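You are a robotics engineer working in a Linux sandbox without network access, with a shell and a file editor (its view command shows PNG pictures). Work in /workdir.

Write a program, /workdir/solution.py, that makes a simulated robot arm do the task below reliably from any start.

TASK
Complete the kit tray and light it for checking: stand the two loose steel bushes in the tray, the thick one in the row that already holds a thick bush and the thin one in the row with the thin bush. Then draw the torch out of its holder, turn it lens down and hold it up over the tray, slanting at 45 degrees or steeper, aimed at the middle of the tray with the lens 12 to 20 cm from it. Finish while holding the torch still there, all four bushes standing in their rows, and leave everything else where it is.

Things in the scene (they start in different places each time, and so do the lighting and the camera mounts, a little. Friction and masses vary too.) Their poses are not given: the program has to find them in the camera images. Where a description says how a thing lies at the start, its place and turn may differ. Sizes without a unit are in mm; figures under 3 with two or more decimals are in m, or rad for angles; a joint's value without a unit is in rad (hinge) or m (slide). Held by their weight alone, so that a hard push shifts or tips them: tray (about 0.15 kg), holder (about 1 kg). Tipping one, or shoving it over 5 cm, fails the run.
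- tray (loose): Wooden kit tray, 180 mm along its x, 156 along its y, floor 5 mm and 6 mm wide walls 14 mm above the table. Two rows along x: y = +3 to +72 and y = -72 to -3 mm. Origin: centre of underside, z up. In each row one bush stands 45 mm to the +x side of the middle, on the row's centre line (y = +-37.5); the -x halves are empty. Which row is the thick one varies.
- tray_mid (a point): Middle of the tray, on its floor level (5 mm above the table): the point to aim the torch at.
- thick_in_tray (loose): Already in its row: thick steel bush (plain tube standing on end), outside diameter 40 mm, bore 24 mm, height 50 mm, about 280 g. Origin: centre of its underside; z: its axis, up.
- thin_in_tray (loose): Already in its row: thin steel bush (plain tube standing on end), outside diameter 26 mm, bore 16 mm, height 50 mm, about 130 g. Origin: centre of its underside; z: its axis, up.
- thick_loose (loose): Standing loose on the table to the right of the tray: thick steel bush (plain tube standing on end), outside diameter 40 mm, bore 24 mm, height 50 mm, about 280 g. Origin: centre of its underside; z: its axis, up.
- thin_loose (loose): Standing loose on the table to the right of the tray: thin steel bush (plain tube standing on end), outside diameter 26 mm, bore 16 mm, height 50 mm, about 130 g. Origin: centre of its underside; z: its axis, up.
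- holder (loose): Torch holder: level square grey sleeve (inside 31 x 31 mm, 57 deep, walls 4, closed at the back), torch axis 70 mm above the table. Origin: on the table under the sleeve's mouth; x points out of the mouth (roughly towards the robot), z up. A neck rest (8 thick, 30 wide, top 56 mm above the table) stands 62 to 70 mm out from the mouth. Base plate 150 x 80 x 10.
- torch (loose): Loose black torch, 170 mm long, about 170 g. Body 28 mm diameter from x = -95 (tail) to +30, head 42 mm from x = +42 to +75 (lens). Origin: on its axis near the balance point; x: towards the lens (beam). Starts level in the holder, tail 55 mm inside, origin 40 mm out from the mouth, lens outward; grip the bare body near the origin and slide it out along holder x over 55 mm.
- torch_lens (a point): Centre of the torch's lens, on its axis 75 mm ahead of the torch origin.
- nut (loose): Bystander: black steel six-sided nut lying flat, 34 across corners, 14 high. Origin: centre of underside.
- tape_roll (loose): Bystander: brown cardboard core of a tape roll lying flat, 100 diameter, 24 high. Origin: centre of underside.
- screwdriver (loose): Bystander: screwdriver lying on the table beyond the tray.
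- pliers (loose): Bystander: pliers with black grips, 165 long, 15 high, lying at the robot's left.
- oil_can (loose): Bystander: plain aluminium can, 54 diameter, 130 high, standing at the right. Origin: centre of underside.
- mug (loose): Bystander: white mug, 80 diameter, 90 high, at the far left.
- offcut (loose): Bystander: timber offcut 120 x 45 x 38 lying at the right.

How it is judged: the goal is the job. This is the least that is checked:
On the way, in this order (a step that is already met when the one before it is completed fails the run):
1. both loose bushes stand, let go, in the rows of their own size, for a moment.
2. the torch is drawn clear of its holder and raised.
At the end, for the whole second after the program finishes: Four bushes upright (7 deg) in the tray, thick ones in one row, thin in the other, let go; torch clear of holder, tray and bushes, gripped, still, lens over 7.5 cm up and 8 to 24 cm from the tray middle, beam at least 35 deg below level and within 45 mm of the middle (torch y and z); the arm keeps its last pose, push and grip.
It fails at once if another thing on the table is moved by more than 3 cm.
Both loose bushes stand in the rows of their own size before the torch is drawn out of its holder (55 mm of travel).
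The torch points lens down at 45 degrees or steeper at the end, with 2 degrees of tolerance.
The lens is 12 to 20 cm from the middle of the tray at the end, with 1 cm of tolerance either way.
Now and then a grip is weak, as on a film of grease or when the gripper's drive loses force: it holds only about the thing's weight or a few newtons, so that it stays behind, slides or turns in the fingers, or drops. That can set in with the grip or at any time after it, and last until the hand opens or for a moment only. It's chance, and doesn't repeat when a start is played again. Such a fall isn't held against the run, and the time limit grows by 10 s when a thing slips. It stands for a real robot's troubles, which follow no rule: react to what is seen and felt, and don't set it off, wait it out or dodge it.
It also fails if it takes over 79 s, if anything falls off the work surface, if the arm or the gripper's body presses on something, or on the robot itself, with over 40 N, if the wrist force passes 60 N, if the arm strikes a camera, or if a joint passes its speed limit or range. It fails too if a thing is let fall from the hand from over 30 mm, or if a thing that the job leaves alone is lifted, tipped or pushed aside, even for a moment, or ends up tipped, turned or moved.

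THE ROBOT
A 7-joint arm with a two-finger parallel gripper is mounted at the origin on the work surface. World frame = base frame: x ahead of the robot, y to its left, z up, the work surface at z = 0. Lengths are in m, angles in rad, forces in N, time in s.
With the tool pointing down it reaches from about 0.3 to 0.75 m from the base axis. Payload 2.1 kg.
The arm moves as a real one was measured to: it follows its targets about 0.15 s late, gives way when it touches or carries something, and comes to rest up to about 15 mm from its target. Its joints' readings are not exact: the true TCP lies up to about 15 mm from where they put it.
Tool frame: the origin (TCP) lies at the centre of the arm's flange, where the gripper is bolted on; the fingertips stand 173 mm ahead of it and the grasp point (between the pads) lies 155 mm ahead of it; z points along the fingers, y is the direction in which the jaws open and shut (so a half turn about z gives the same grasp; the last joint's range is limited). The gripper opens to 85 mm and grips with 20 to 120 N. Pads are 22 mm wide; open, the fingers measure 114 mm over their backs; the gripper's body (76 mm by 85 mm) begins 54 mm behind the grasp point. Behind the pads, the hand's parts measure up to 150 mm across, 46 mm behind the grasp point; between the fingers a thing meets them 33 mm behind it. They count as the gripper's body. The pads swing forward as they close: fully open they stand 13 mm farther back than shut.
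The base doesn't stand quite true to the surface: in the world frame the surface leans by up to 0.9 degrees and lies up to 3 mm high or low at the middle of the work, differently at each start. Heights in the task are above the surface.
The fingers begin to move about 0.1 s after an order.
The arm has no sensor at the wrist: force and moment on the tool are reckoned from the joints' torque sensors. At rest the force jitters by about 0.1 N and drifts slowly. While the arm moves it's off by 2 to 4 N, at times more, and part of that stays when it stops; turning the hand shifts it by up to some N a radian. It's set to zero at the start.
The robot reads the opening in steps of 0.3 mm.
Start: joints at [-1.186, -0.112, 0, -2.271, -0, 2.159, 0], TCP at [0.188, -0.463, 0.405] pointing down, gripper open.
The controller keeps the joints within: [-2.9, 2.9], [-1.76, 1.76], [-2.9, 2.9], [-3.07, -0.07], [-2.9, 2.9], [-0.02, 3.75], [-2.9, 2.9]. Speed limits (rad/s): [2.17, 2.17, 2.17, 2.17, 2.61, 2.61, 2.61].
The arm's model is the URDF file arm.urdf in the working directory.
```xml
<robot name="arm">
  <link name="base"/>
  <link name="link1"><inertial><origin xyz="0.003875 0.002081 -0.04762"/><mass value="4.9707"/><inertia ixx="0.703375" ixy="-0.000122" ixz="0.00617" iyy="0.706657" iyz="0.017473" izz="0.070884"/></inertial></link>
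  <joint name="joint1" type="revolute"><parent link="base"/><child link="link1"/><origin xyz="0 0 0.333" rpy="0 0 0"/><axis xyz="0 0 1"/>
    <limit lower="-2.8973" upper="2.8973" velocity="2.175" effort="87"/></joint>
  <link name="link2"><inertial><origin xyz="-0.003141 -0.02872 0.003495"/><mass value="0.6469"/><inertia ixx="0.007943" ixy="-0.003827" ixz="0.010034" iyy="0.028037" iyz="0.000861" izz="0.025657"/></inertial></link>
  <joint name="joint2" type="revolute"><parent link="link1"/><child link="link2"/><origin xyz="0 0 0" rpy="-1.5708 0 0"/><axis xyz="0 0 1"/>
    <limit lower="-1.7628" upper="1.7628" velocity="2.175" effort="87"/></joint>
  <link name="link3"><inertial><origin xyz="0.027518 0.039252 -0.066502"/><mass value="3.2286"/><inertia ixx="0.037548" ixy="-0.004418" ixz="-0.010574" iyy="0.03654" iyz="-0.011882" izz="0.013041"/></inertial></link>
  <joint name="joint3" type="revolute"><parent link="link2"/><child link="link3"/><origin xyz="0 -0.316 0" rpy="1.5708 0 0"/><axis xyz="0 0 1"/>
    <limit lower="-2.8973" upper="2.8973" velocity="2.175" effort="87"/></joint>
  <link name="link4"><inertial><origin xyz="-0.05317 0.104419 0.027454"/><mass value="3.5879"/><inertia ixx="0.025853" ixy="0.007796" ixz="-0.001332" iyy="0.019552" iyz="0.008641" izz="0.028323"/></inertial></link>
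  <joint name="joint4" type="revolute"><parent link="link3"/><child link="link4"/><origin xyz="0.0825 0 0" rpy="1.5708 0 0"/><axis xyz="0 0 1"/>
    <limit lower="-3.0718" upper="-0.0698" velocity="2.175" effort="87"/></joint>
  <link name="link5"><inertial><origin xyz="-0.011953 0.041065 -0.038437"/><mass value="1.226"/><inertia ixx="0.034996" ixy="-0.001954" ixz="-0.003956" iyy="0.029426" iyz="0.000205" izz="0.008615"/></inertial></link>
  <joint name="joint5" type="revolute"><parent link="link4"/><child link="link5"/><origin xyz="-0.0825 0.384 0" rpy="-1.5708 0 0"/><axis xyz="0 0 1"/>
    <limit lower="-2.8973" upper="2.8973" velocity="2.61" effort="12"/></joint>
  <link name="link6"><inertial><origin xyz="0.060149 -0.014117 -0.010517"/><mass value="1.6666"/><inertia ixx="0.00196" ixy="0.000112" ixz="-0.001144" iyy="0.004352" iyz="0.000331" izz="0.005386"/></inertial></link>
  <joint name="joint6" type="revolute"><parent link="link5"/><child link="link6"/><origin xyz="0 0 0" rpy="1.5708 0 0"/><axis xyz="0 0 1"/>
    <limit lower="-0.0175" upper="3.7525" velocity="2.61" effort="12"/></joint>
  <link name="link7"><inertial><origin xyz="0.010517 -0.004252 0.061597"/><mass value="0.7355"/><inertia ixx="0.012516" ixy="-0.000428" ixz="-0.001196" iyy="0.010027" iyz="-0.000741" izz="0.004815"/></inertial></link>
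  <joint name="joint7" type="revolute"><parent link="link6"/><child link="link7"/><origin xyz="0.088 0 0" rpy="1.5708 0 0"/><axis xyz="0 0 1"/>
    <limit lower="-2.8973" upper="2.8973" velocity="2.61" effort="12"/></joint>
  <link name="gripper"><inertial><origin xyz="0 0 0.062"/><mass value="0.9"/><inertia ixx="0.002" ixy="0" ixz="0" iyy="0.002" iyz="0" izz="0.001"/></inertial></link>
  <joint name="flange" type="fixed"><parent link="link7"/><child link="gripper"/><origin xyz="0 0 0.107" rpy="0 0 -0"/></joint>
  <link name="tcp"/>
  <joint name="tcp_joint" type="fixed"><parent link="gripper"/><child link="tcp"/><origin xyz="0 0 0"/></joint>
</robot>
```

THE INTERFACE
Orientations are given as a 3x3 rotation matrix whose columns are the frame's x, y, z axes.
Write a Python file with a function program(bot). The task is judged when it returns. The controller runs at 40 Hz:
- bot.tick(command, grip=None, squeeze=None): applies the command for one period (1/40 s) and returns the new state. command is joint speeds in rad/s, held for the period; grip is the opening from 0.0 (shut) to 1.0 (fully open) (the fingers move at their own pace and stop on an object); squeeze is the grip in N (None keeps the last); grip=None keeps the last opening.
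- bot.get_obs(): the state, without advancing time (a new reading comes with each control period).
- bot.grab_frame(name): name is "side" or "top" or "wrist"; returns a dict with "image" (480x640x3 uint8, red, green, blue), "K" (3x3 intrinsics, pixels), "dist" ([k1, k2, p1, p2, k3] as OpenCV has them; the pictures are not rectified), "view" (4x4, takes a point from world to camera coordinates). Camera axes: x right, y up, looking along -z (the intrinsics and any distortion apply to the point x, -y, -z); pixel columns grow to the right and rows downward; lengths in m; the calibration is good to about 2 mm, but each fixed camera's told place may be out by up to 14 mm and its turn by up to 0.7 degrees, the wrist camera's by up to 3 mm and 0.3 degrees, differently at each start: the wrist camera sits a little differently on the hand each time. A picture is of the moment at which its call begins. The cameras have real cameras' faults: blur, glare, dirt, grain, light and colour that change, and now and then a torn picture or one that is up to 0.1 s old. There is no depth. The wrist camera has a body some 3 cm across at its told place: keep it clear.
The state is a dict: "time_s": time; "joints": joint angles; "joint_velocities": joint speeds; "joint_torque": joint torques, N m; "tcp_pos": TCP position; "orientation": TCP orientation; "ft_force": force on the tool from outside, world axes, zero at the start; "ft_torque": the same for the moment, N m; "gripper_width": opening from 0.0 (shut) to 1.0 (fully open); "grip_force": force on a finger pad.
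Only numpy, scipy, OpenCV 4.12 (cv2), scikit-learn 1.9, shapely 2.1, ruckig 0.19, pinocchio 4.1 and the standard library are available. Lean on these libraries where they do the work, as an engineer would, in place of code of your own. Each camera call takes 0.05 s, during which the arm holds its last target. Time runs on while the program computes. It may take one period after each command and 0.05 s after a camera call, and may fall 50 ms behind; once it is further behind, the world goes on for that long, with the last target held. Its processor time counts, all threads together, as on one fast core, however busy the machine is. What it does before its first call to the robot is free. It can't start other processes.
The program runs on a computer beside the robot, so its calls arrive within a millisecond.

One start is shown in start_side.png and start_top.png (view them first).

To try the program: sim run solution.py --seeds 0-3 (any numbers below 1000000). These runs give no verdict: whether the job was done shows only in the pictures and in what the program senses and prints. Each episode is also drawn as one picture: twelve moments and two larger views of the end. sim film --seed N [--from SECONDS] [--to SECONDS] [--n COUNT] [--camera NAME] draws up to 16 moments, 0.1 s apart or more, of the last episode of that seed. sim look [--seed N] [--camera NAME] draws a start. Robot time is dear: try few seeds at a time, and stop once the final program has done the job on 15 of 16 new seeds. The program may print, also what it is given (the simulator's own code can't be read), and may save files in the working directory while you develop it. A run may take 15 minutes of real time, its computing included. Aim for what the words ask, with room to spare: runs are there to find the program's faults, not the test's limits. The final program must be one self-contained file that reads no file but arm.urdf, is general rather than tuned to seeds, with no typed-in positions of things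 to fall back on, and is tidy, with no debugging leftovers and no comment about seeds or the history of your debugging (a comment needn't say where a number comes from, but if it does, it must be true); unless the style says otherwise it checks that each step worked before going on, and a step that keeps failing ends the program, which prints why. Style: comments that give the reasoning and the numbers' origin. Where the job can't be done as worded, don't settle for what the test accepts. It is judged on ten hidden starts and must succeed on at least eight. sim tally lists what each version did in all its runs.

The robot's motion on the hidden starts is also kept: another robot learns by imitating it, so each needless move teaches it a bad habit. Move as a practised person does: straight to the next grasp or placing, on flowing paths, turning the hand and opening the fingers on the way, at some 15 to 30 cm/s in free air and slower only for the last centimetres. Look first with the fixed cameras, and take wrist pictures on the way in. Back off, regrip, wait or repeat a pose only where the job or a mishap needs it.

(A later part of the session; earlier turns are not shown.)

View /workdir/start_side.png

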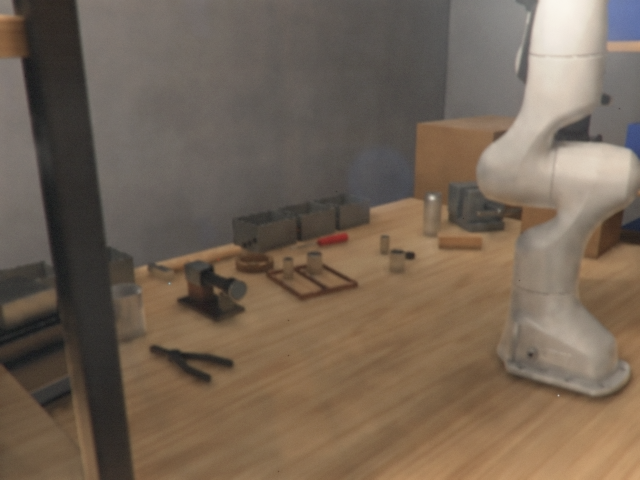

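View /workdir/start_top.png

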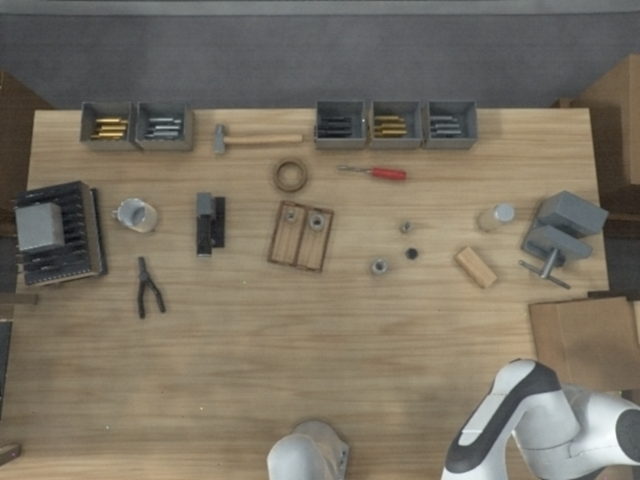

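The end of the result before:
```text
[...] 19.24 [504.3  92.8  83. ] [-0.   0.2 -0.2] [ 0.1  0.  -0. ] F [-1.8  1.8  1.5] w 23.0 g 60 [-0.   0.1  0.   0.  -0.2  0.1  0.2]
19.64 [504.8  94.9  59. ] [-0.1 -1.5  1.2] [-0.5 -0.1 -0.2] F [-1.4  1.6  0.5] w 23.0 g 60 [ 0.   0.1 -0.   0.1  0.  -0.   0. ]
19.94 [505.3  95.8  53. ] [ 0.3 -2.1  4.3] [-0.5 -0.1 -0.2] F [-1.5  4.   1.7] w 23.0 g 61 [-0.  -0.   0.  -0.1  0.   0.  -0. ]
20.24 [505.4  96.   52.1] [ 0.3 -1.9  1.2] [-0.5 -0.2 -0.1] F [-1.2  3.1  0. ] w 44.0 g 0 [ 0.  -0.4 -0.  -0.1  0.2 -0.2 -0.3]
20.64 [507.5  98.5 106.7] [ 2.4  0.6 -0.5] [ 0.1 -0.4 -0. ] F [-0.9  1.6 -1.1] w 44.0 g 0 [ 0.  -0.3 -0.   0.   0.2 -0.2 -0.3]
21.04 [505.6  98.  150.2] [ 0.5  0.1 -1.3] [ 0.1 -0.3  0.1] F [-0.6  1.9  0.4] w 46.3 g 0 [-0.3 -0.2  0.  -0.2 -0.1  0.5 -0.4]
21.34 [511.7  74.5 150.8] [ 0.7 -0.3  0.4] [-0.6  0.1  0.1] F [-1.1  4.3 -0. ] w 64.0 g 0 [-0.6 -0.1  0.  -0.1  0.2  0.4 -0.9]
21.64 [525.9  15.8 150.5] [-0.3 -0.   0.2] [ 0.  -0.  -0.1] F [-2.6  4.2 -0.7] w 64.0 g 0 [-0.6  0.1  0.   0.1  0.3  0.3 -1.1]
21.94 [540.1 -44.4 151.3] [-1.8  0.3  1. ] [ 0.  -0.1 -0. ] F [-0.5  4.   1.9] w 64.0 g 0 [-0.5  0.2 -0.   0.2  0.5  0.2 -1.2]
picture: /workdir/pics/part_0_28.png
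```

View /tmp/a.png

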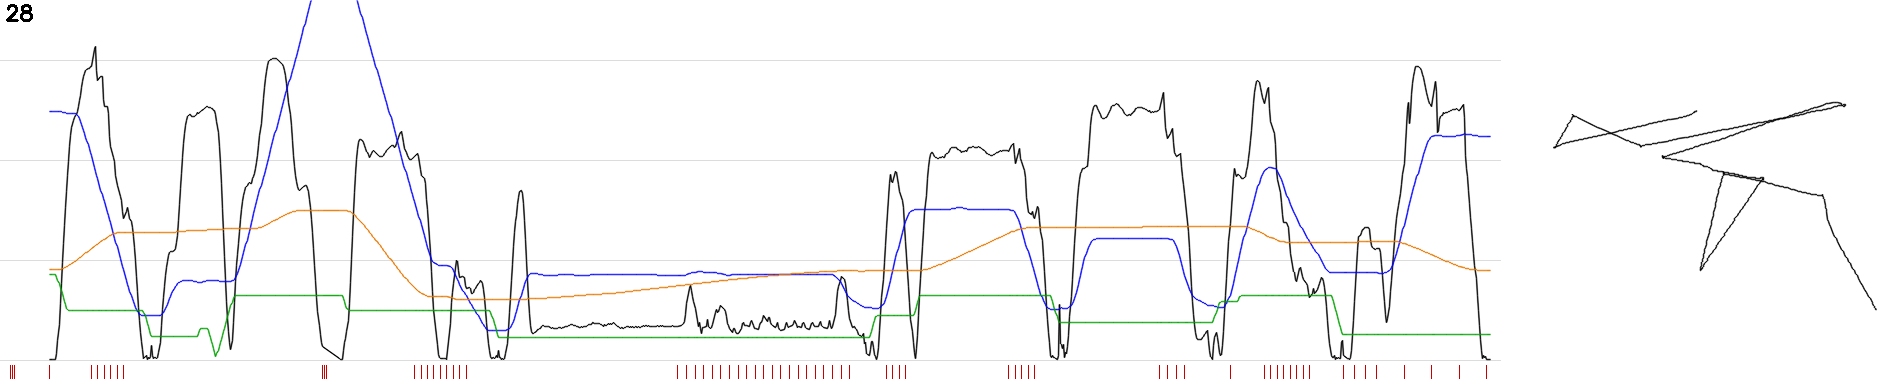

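```bash
cd /workdir; cp dev/core.py solution.py; awk 'length>110{print NR": "length}' solution.py; grep -n -i "seed\|debug\|print(" solution.py; wc -l solution.py; sim run solution.py --seeds 100-103
```

```text
1146:                print(f"At {self.arm.obs['time_s']:.1f} s {mishap}.")
1610:        print(f"Stopped: {failure}.")
1610 solution.py
seed 100: ran (19.6 s, 0.62 s of it while the program computed)
  peaks (forces smoothed over 0.04 s; joint_speed as a share of its limit): {'wrist_N': 9.13, 'joint_speed': 0.45}
seed 101: ran (21.17 s, 0.6 s of it while the program computed)
  peaks (forces smoothed over 0.04 s; joint_speed as a share of its limit): {'wrist_N': 6.71, 'joint_speed': 0.32}
seed 102: ran (19.37 s, 0.67 s of it while the program computed)
  peaks (forces smoothed over 0.04 s; joint_speed as a share of its limit): {'wrist_N': 8.79, 'joint_speed': 0.47}
seed 103: ran (20.4 s, 0.62 s of it while the program computed)
  peaks (forces smoothed over 0.04 s; joint_speed as a share of its limit): {'wrist_N': 7.42, 'joint_speed': 0.35}
seed 100 drawn, picture: /workdir/pics/film_93_100.png
seed 101 drawn, picture: /workdir/pics/film_93_101.png
seed 102 drawn, picture: /workdir/pics/film_93_102.png
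seed 103 drawn, picture: /workdir/pics/film_93_103.png
4 run
```

View /workdir/pics/film_93_100.png

```bash
cd /workdir; sim film --seed 100 --from 12.5 --to 19.6 --n 4 --camera top; sim film --seed 100 --from 18.5 --to 19.6 --n 1 --camera side; ls -t pics | head -3; python3 -c "
import cv2,glob,os
for f in sorted(glob.glob('pics/part*100*')): print(f,cv2.imread(f).shape)"
```

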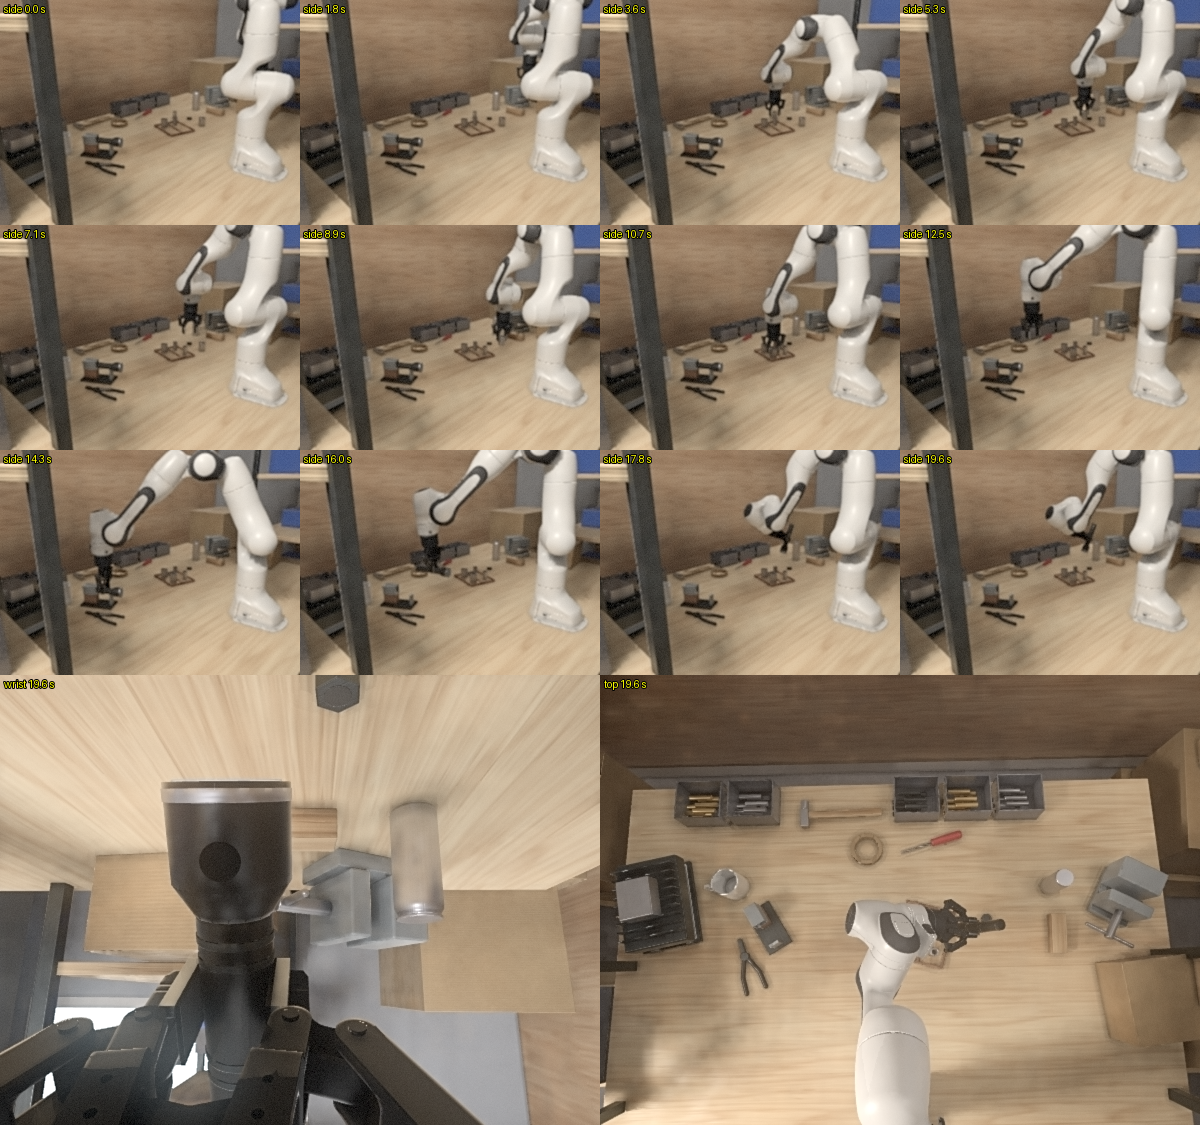

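```text
picture: /workdir/pics/part_1_100.png
picture: /workdir/pics/part_2_100.png
part_2_100.png
part_1_100.png
film_93_103.png
pics/part_1_100.png (900, 1200, 3)
pics/part_2_100.png (450, 1200, 3)
```

```bash
cd /workdir; cat > dev/check.py <<'E'
import subprocess,sys,re,cv2,numpy as np
log=open(sys.argv[1]).read(); rows=[]
for s,T in re.findall(r'seed (\d+): ran \(([\d.]+) s',log):
    T=float(T); r=[]
    for cam,t,box in (('top',T-4.7,(130,450,150,330)),('side',T-.1,(160,480,130,310))):
        o=subprocess.run(f'sim film --seed {s} --from {t:.2f} --to {t+.1:.2f} --n 1 --camera {cam}',shell=True,capture_output=True,text=True).stdout
        im=cv2.imread(o.split()[-1])[:450,:600][box[2]:box[3],box[0]:box[1]]
        im=cv2.resize(im,None,fx=2.6,fy=2.6,interpolation=cv2.INTER_CUBIC); cv2.putText(im,f'{s} {cam}',(5,25),0,.8,(0,255,255),2); r.append(im)
    rows.append(np.hstack(r))
cv2.imwrite('/tmp/a.png',np.vstack(rows))
E
printf 'seed 100: ran (19.6 s\nseed 101: ran (21.17 s\nseed 102: ran (19.37 s\nseed 103: ran (20.4 s\n' > /tmp/v0; python3 dev/check.py /tmp/v0
```

View /tmp/a.png

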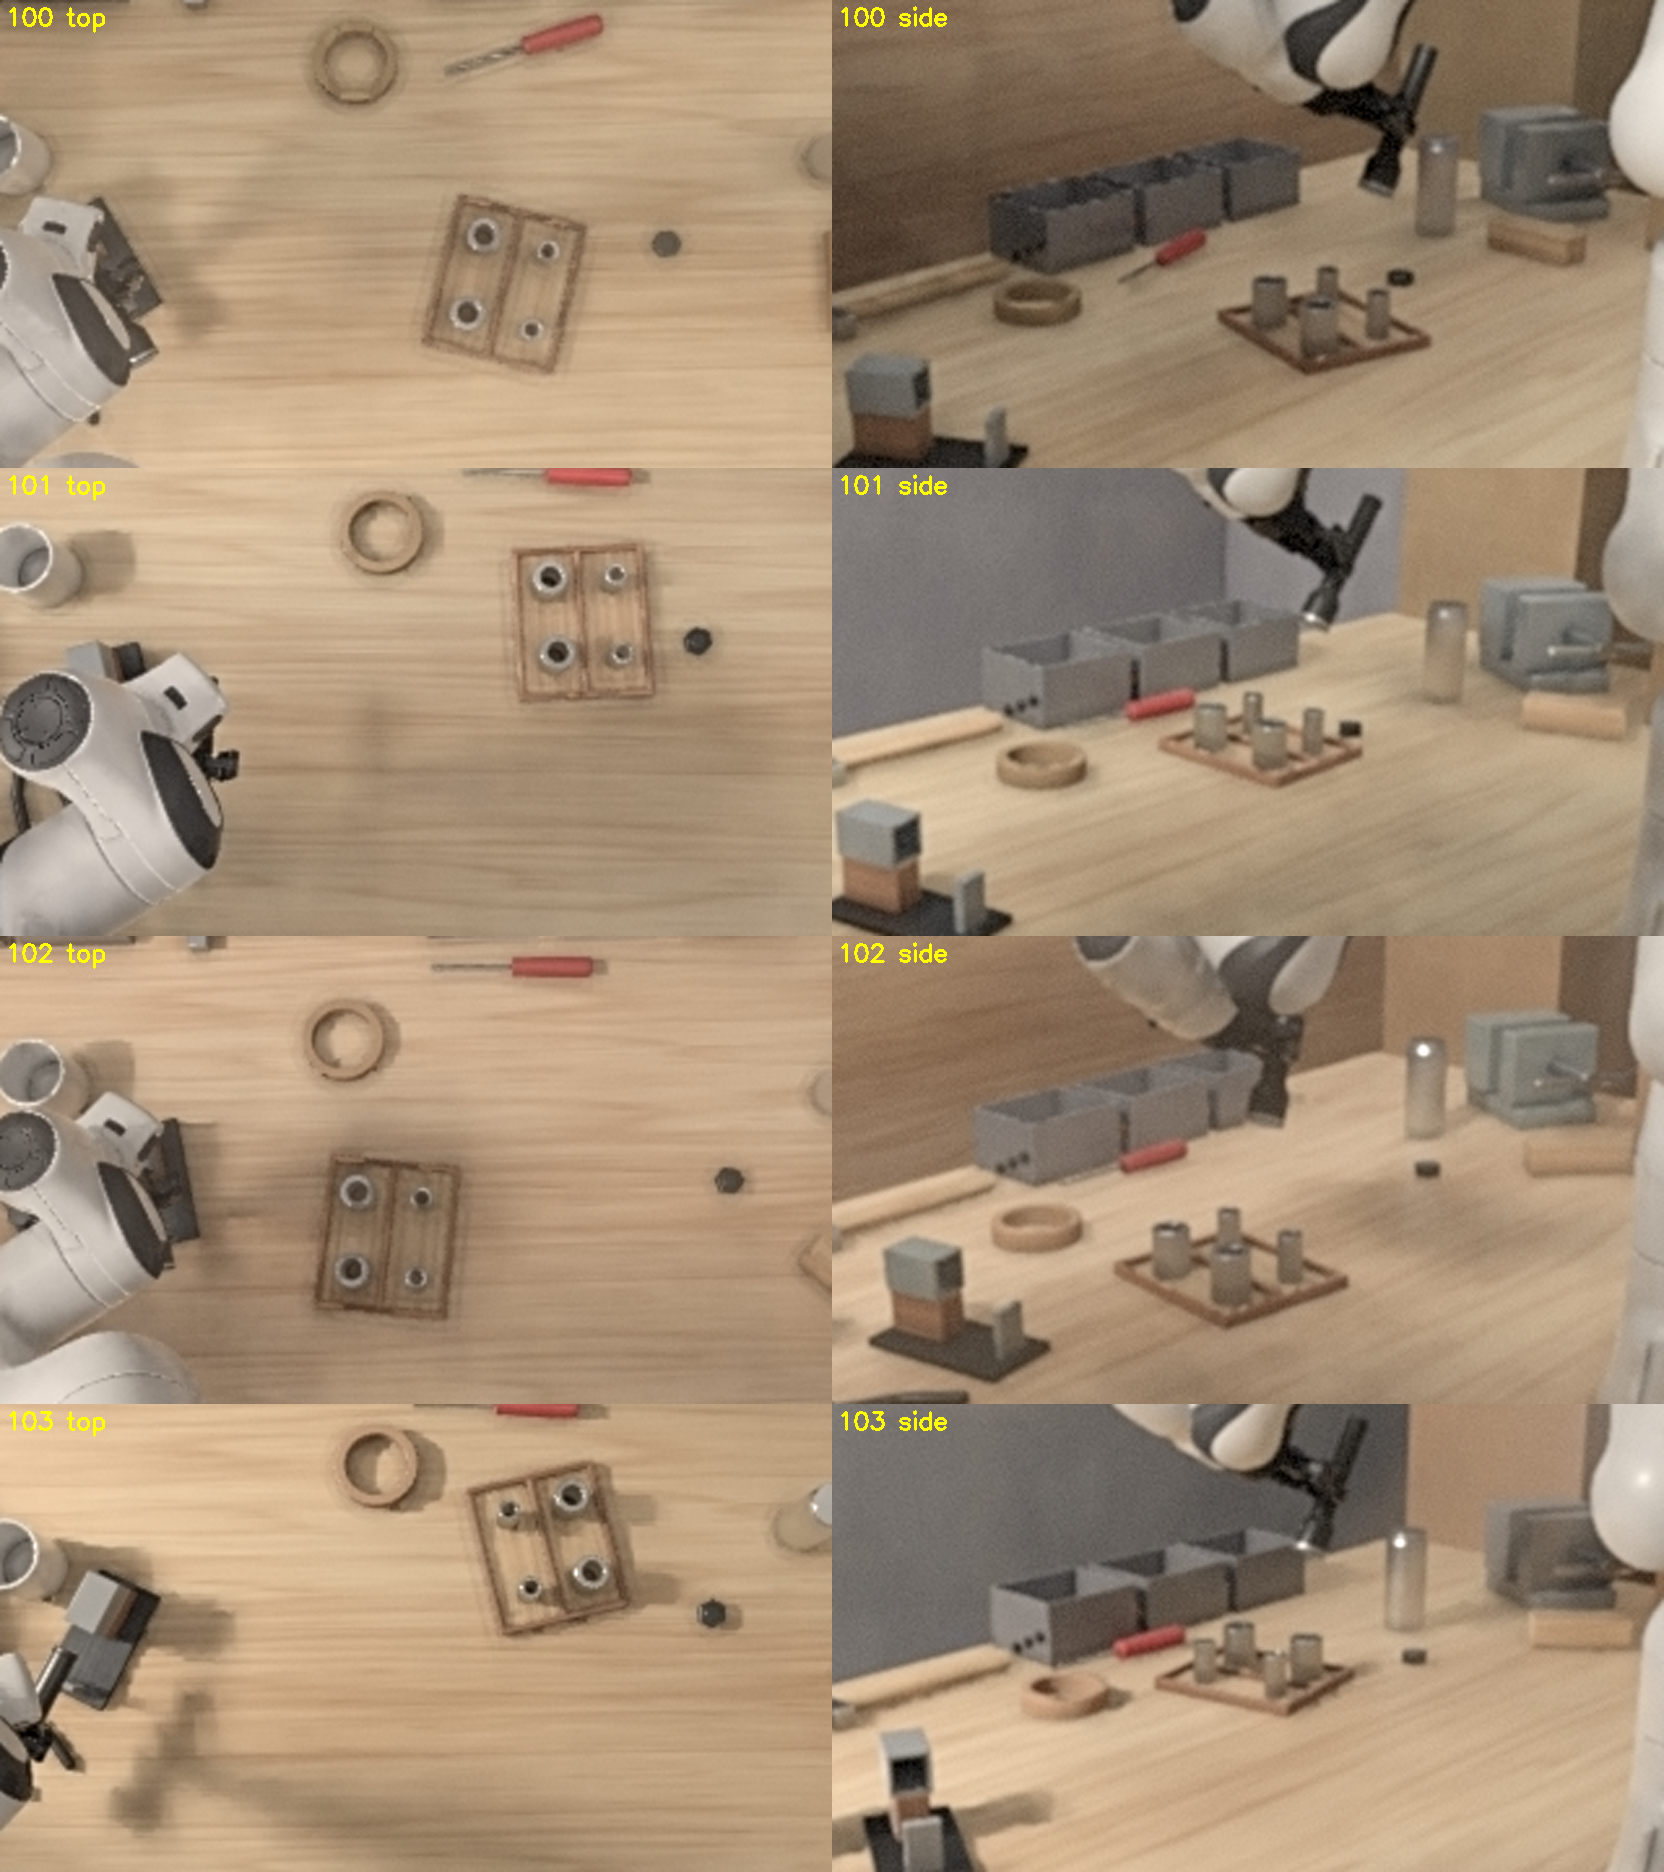

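```bash
cd /workdir; sim run solution.py --seeds 104-107 | tee /tmp/v1 | grep -v drawn; python3 dev/check.py /tmp/v1
```

View /tmp/a.png

```text
seed 104: ran (21.05 s, 0.7 s of it while the program computed)
  peaks (forces smoothed over 0.04 s; joint_speed as a share of its limit): {'wrist_N': 8.21, 'joint_speed': 0.5}
seed 105: ran (19.82 s, 0.68 s of it while the program computed)
  peaks (forces smoothed over 0.04 s; joint_speed as a share of its limit): {'wrist_N': 8.78, 'joint_speed': 0.48}
seed 106: ran (18.75 s, 0.62 s of it while the program computed)
  peaks (forces smoothed over 0.04 s; joint_speed as a share of its limit): {'wrist_N': 11.34, 'joint_speed': 0.44}
seed 107: ran (18.46 s, 0.58 s of it while the program computed)
  peaks (forces smoothed over 0.04 s; joint_speed as a share of its limit): {'wrist_N': 11.76, 'joint_speed': 0.45}
4 run
```

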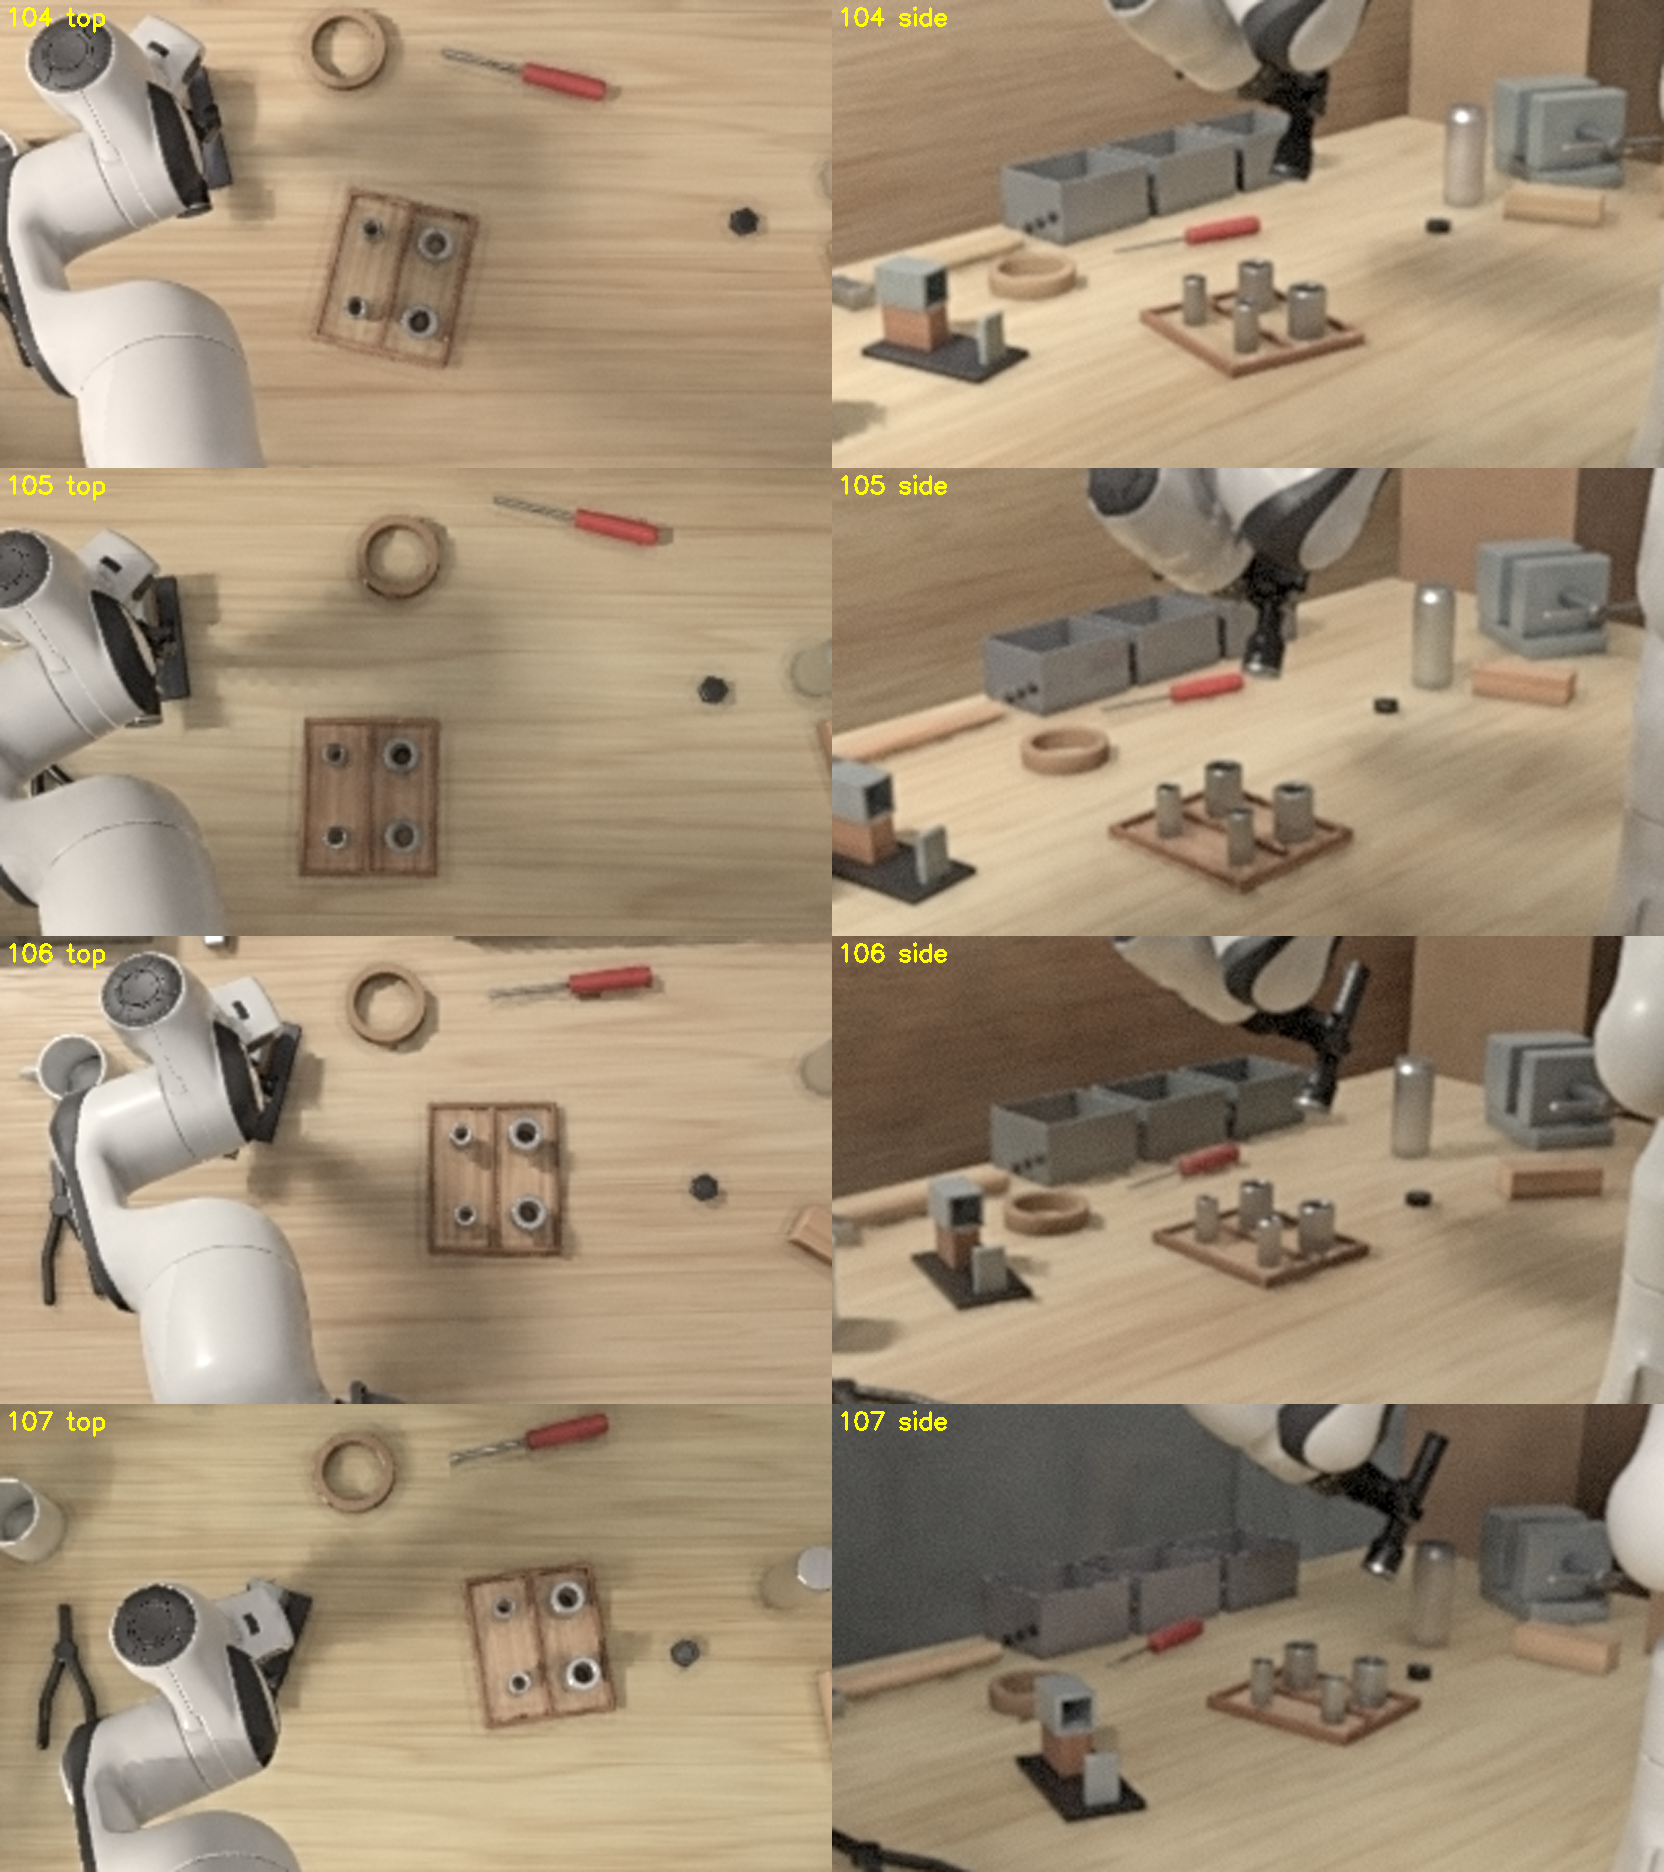

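```bash
cd /workdir; sim run solution.py --seeds 108-111 | tee /tmp/v2 | grep -v drawn; python3 dev/check.py /tmp/v2
```

View /tmp/a.png

```text
seed 108: ran (20.87 s, 0.6 s of it while the program computed)
  peaks (forces smoothed over 0.04 s; joint_speed as a share of its limit): {'wrist_N': 7.07, 'joint_speed': 0.39}
seed 109: ran (20.11 s, 0.73 s of it while the program computed)
  peaks (forces smoothed over 0.04 s; joint_speed as a share of its limit): {'wrist_N': 6.72, 'joint_speed': 0.45}
seed 110: ran (18.52 s, 0.57 s of it while the program computed)
  peaks (forces smoothed over 0.04 s; joint_speed as a share of its limit): {'wrist_N': 6.99, 'joint_speed': 0.45}
seed 111: ran (19.04 s, 0.54 s of it while the program computed)
  peaks (forces smoothed over 0.04 s; joint_speed as a share of its limit): {'wrist_N': 8.11, 'joint_speed': 0.48}
4 run
```

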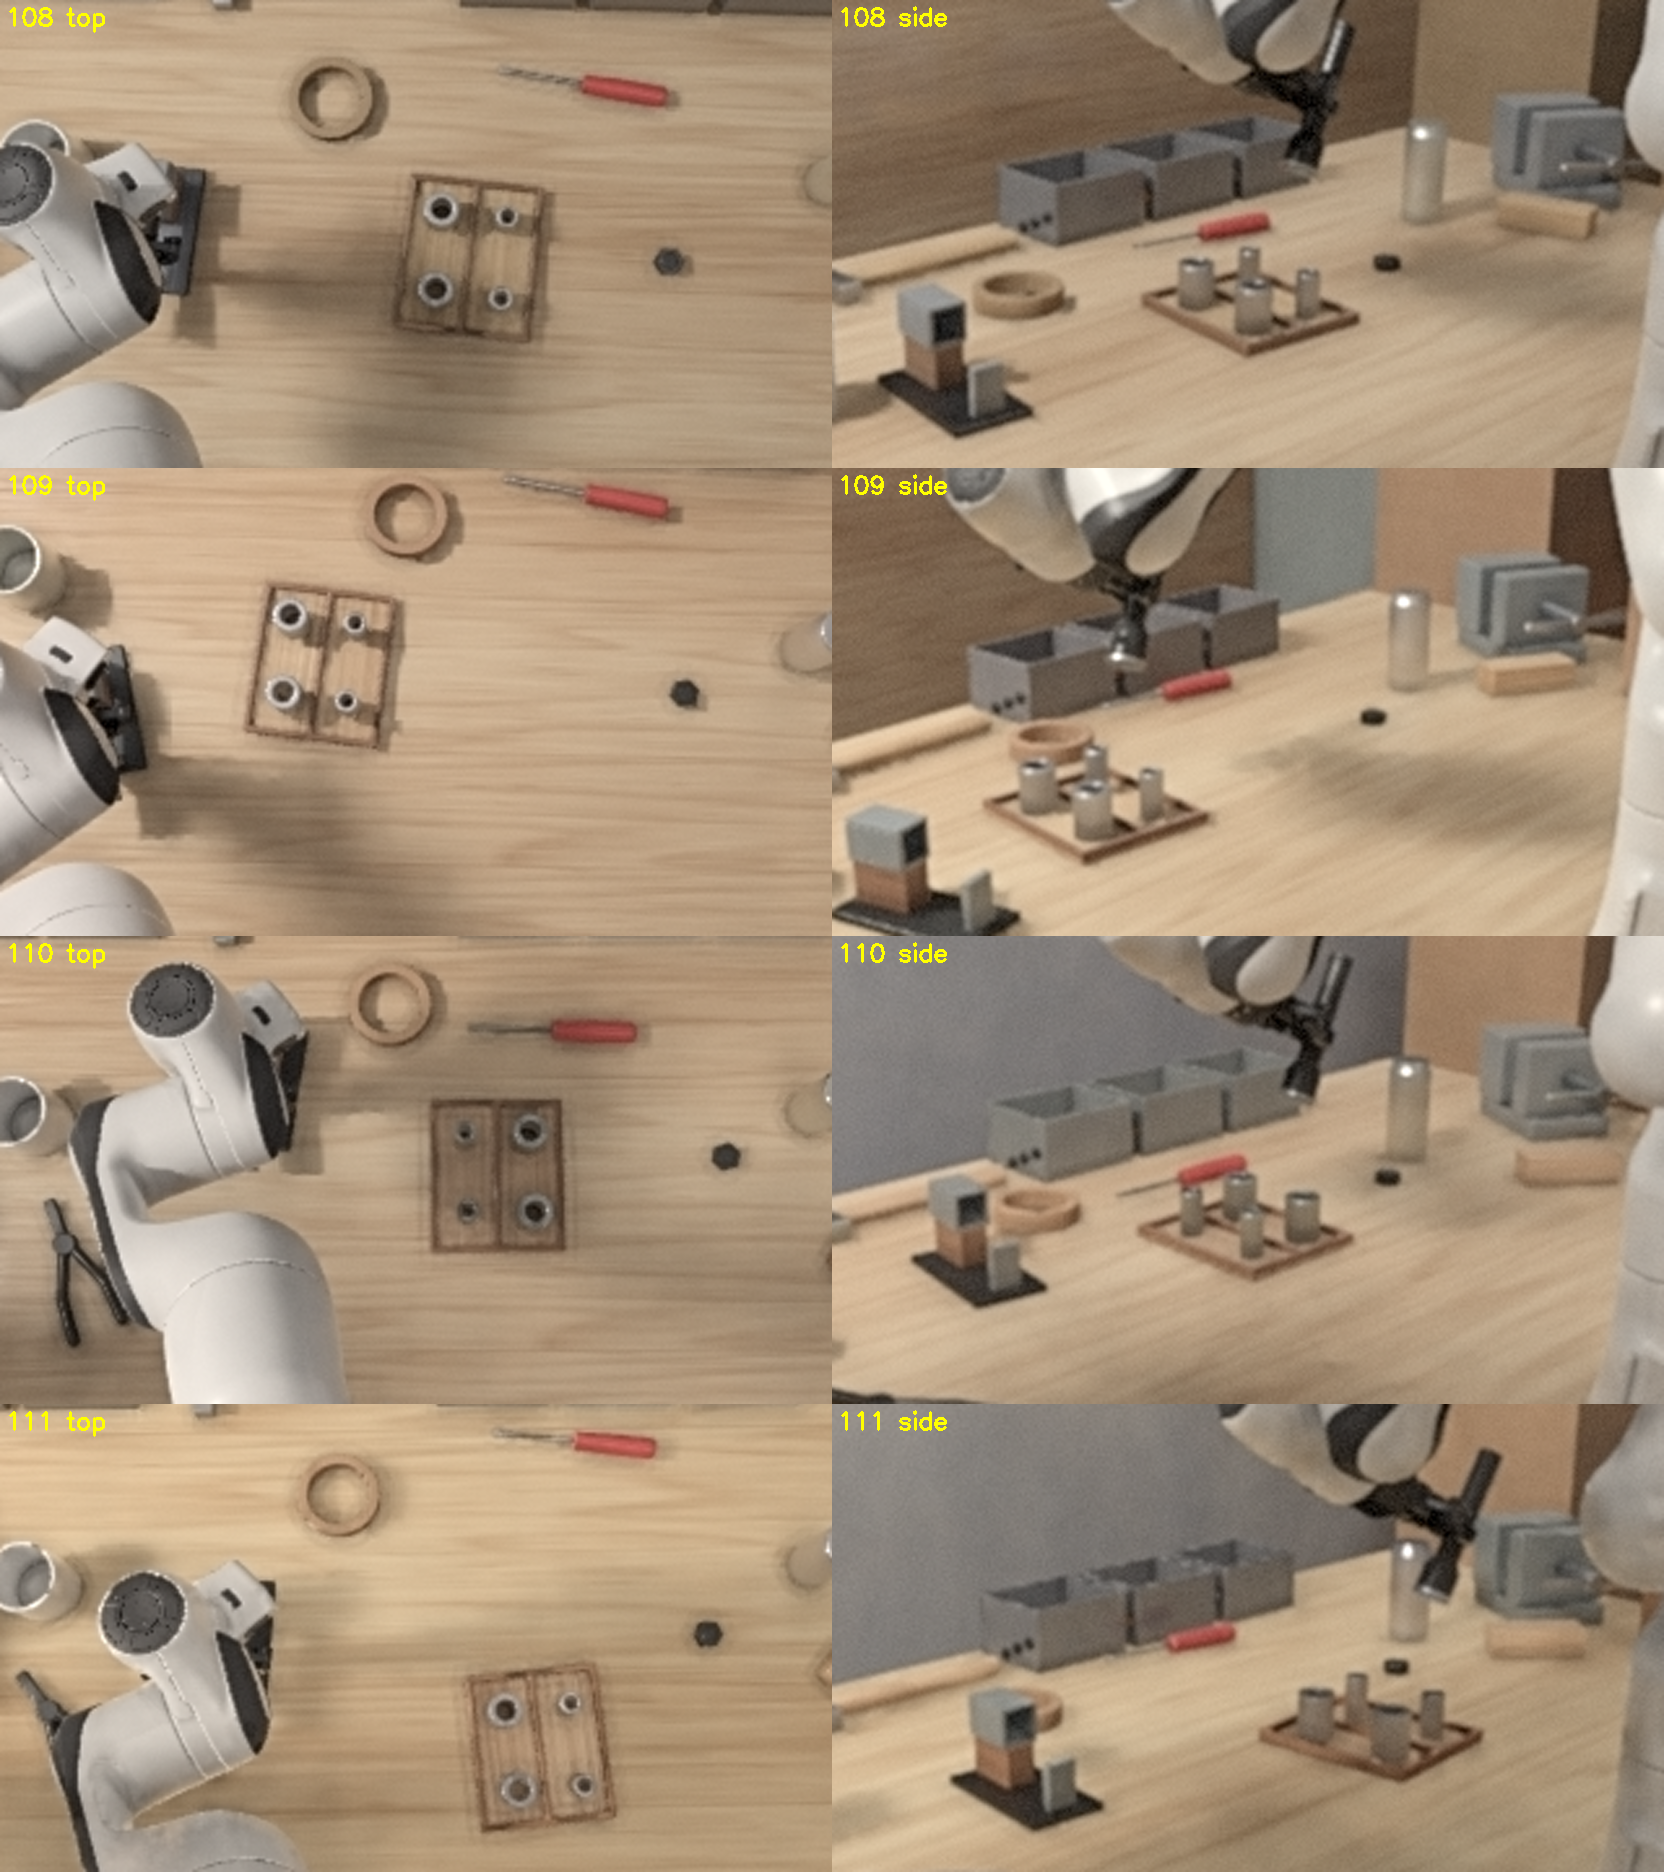

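```bash
cd /workdir; sim run solution.py --seeds 112-115 | tee /tmp/v3 | grep -v drawn; python3 dev/check.py /tmp/v3; sim tally | tail -9
```

View /tmp/a.png

```text
seed 112: ran (19.23 s, 0.61 s of it while the program computed)
  peaks (forces smoothed over 0.04 s; joint_speed as a share of its limit): {'wrist_N': 10.99, 'joint_speed': 0.47}
seed 113: ran (21.27 s, 0.68 s of it while the program computed)
  peaks (forces smoothed over 0.04 s; joint_speed as a share of its limit): {'wrist_N': 7.55, 'joint_speed': 0.47}
seed 114: ran (46.56 s, 1.08 s of it while the program computed)
  peaks (forces smoothed over 0.04 s; joint_speed as a share of its limit): {'wrist_N': 33.4, 'joint_speed': 0.42}
  printed:
    At 5.3 s the wrist camera did not find the thin bush.
    At 15.6 s the hand met something.
    At 21.5 s the hand met something.
    At 27.4 s the hand met something.
    At 33.4 s the hand met something.
    At 39.3 s the hand met something.
    At 45.3 s the hand met something.
    Stopped: 7 things went wrong.
seed 115: ran (22.74 s, 0.67 s of it while the program computed)
  peaks (forces smoothed over 0.04 s; joint_speed as a share of its limit): {'wrist_N': 9.24, 'joint_speed': 0.47}
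  printed:
    At 3.4 s the grip on the thick bush was too weak.
    At 3.5 s the thick bush slipped from the fingers.
4 run
version 13, dev/try.py: 2 runs, on seeds 12,15; peak wrist force 32 N, highest fall 58 mm, largest shift of a thing to be left alone 18 mm
version 14, dev/try.py: 2 runs, on seeds 12,14; peak wrist force 8 N, highest fall 3 mm, largest shift of a thing to be left alone 3 mm
version 15, dev/try.py: 4 runs, on seeds 23-26; peak wrist force 9 N, highest fall 0 mm, largest shift of a thing to be left alone 0 mm
version 16, dev/try.py: 4 runs, on seeds 24-27; peak wrist force 10 N, highest fall 0 mm, largest shift of a thing to be left alone 0 mm
version 17, dev/try.py: 2 runs, on seeds 25-26; peak wrist force 9 N, highest fall 0 mm, largest shift of a thing to be left alone 0 mm
version 18, dev/try.py: 2 runs, on seeds 26,28; peak wrist force 11 N, highest fall 16 mm, largest shift of a thing to be left alone 0 mm
version 19, dev/try.py: 1 runs, on seeds 28; peak wrist force 3 N, highest fall 24 mm, largest shift of a thing to be left alone 0 mm
version 20, dev/try.py: 1 runs, on seeds 28; peak wrist force 7 N, highest fall 14 mm, largest shift of a thing to be left alone 0 mm
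version 21, solution.py as it stands: 16 runs, on seeds 100-115; peak wrist force 33 N, highest fall 0 mm, largest shift of a thing to be left alone 8 mm
```

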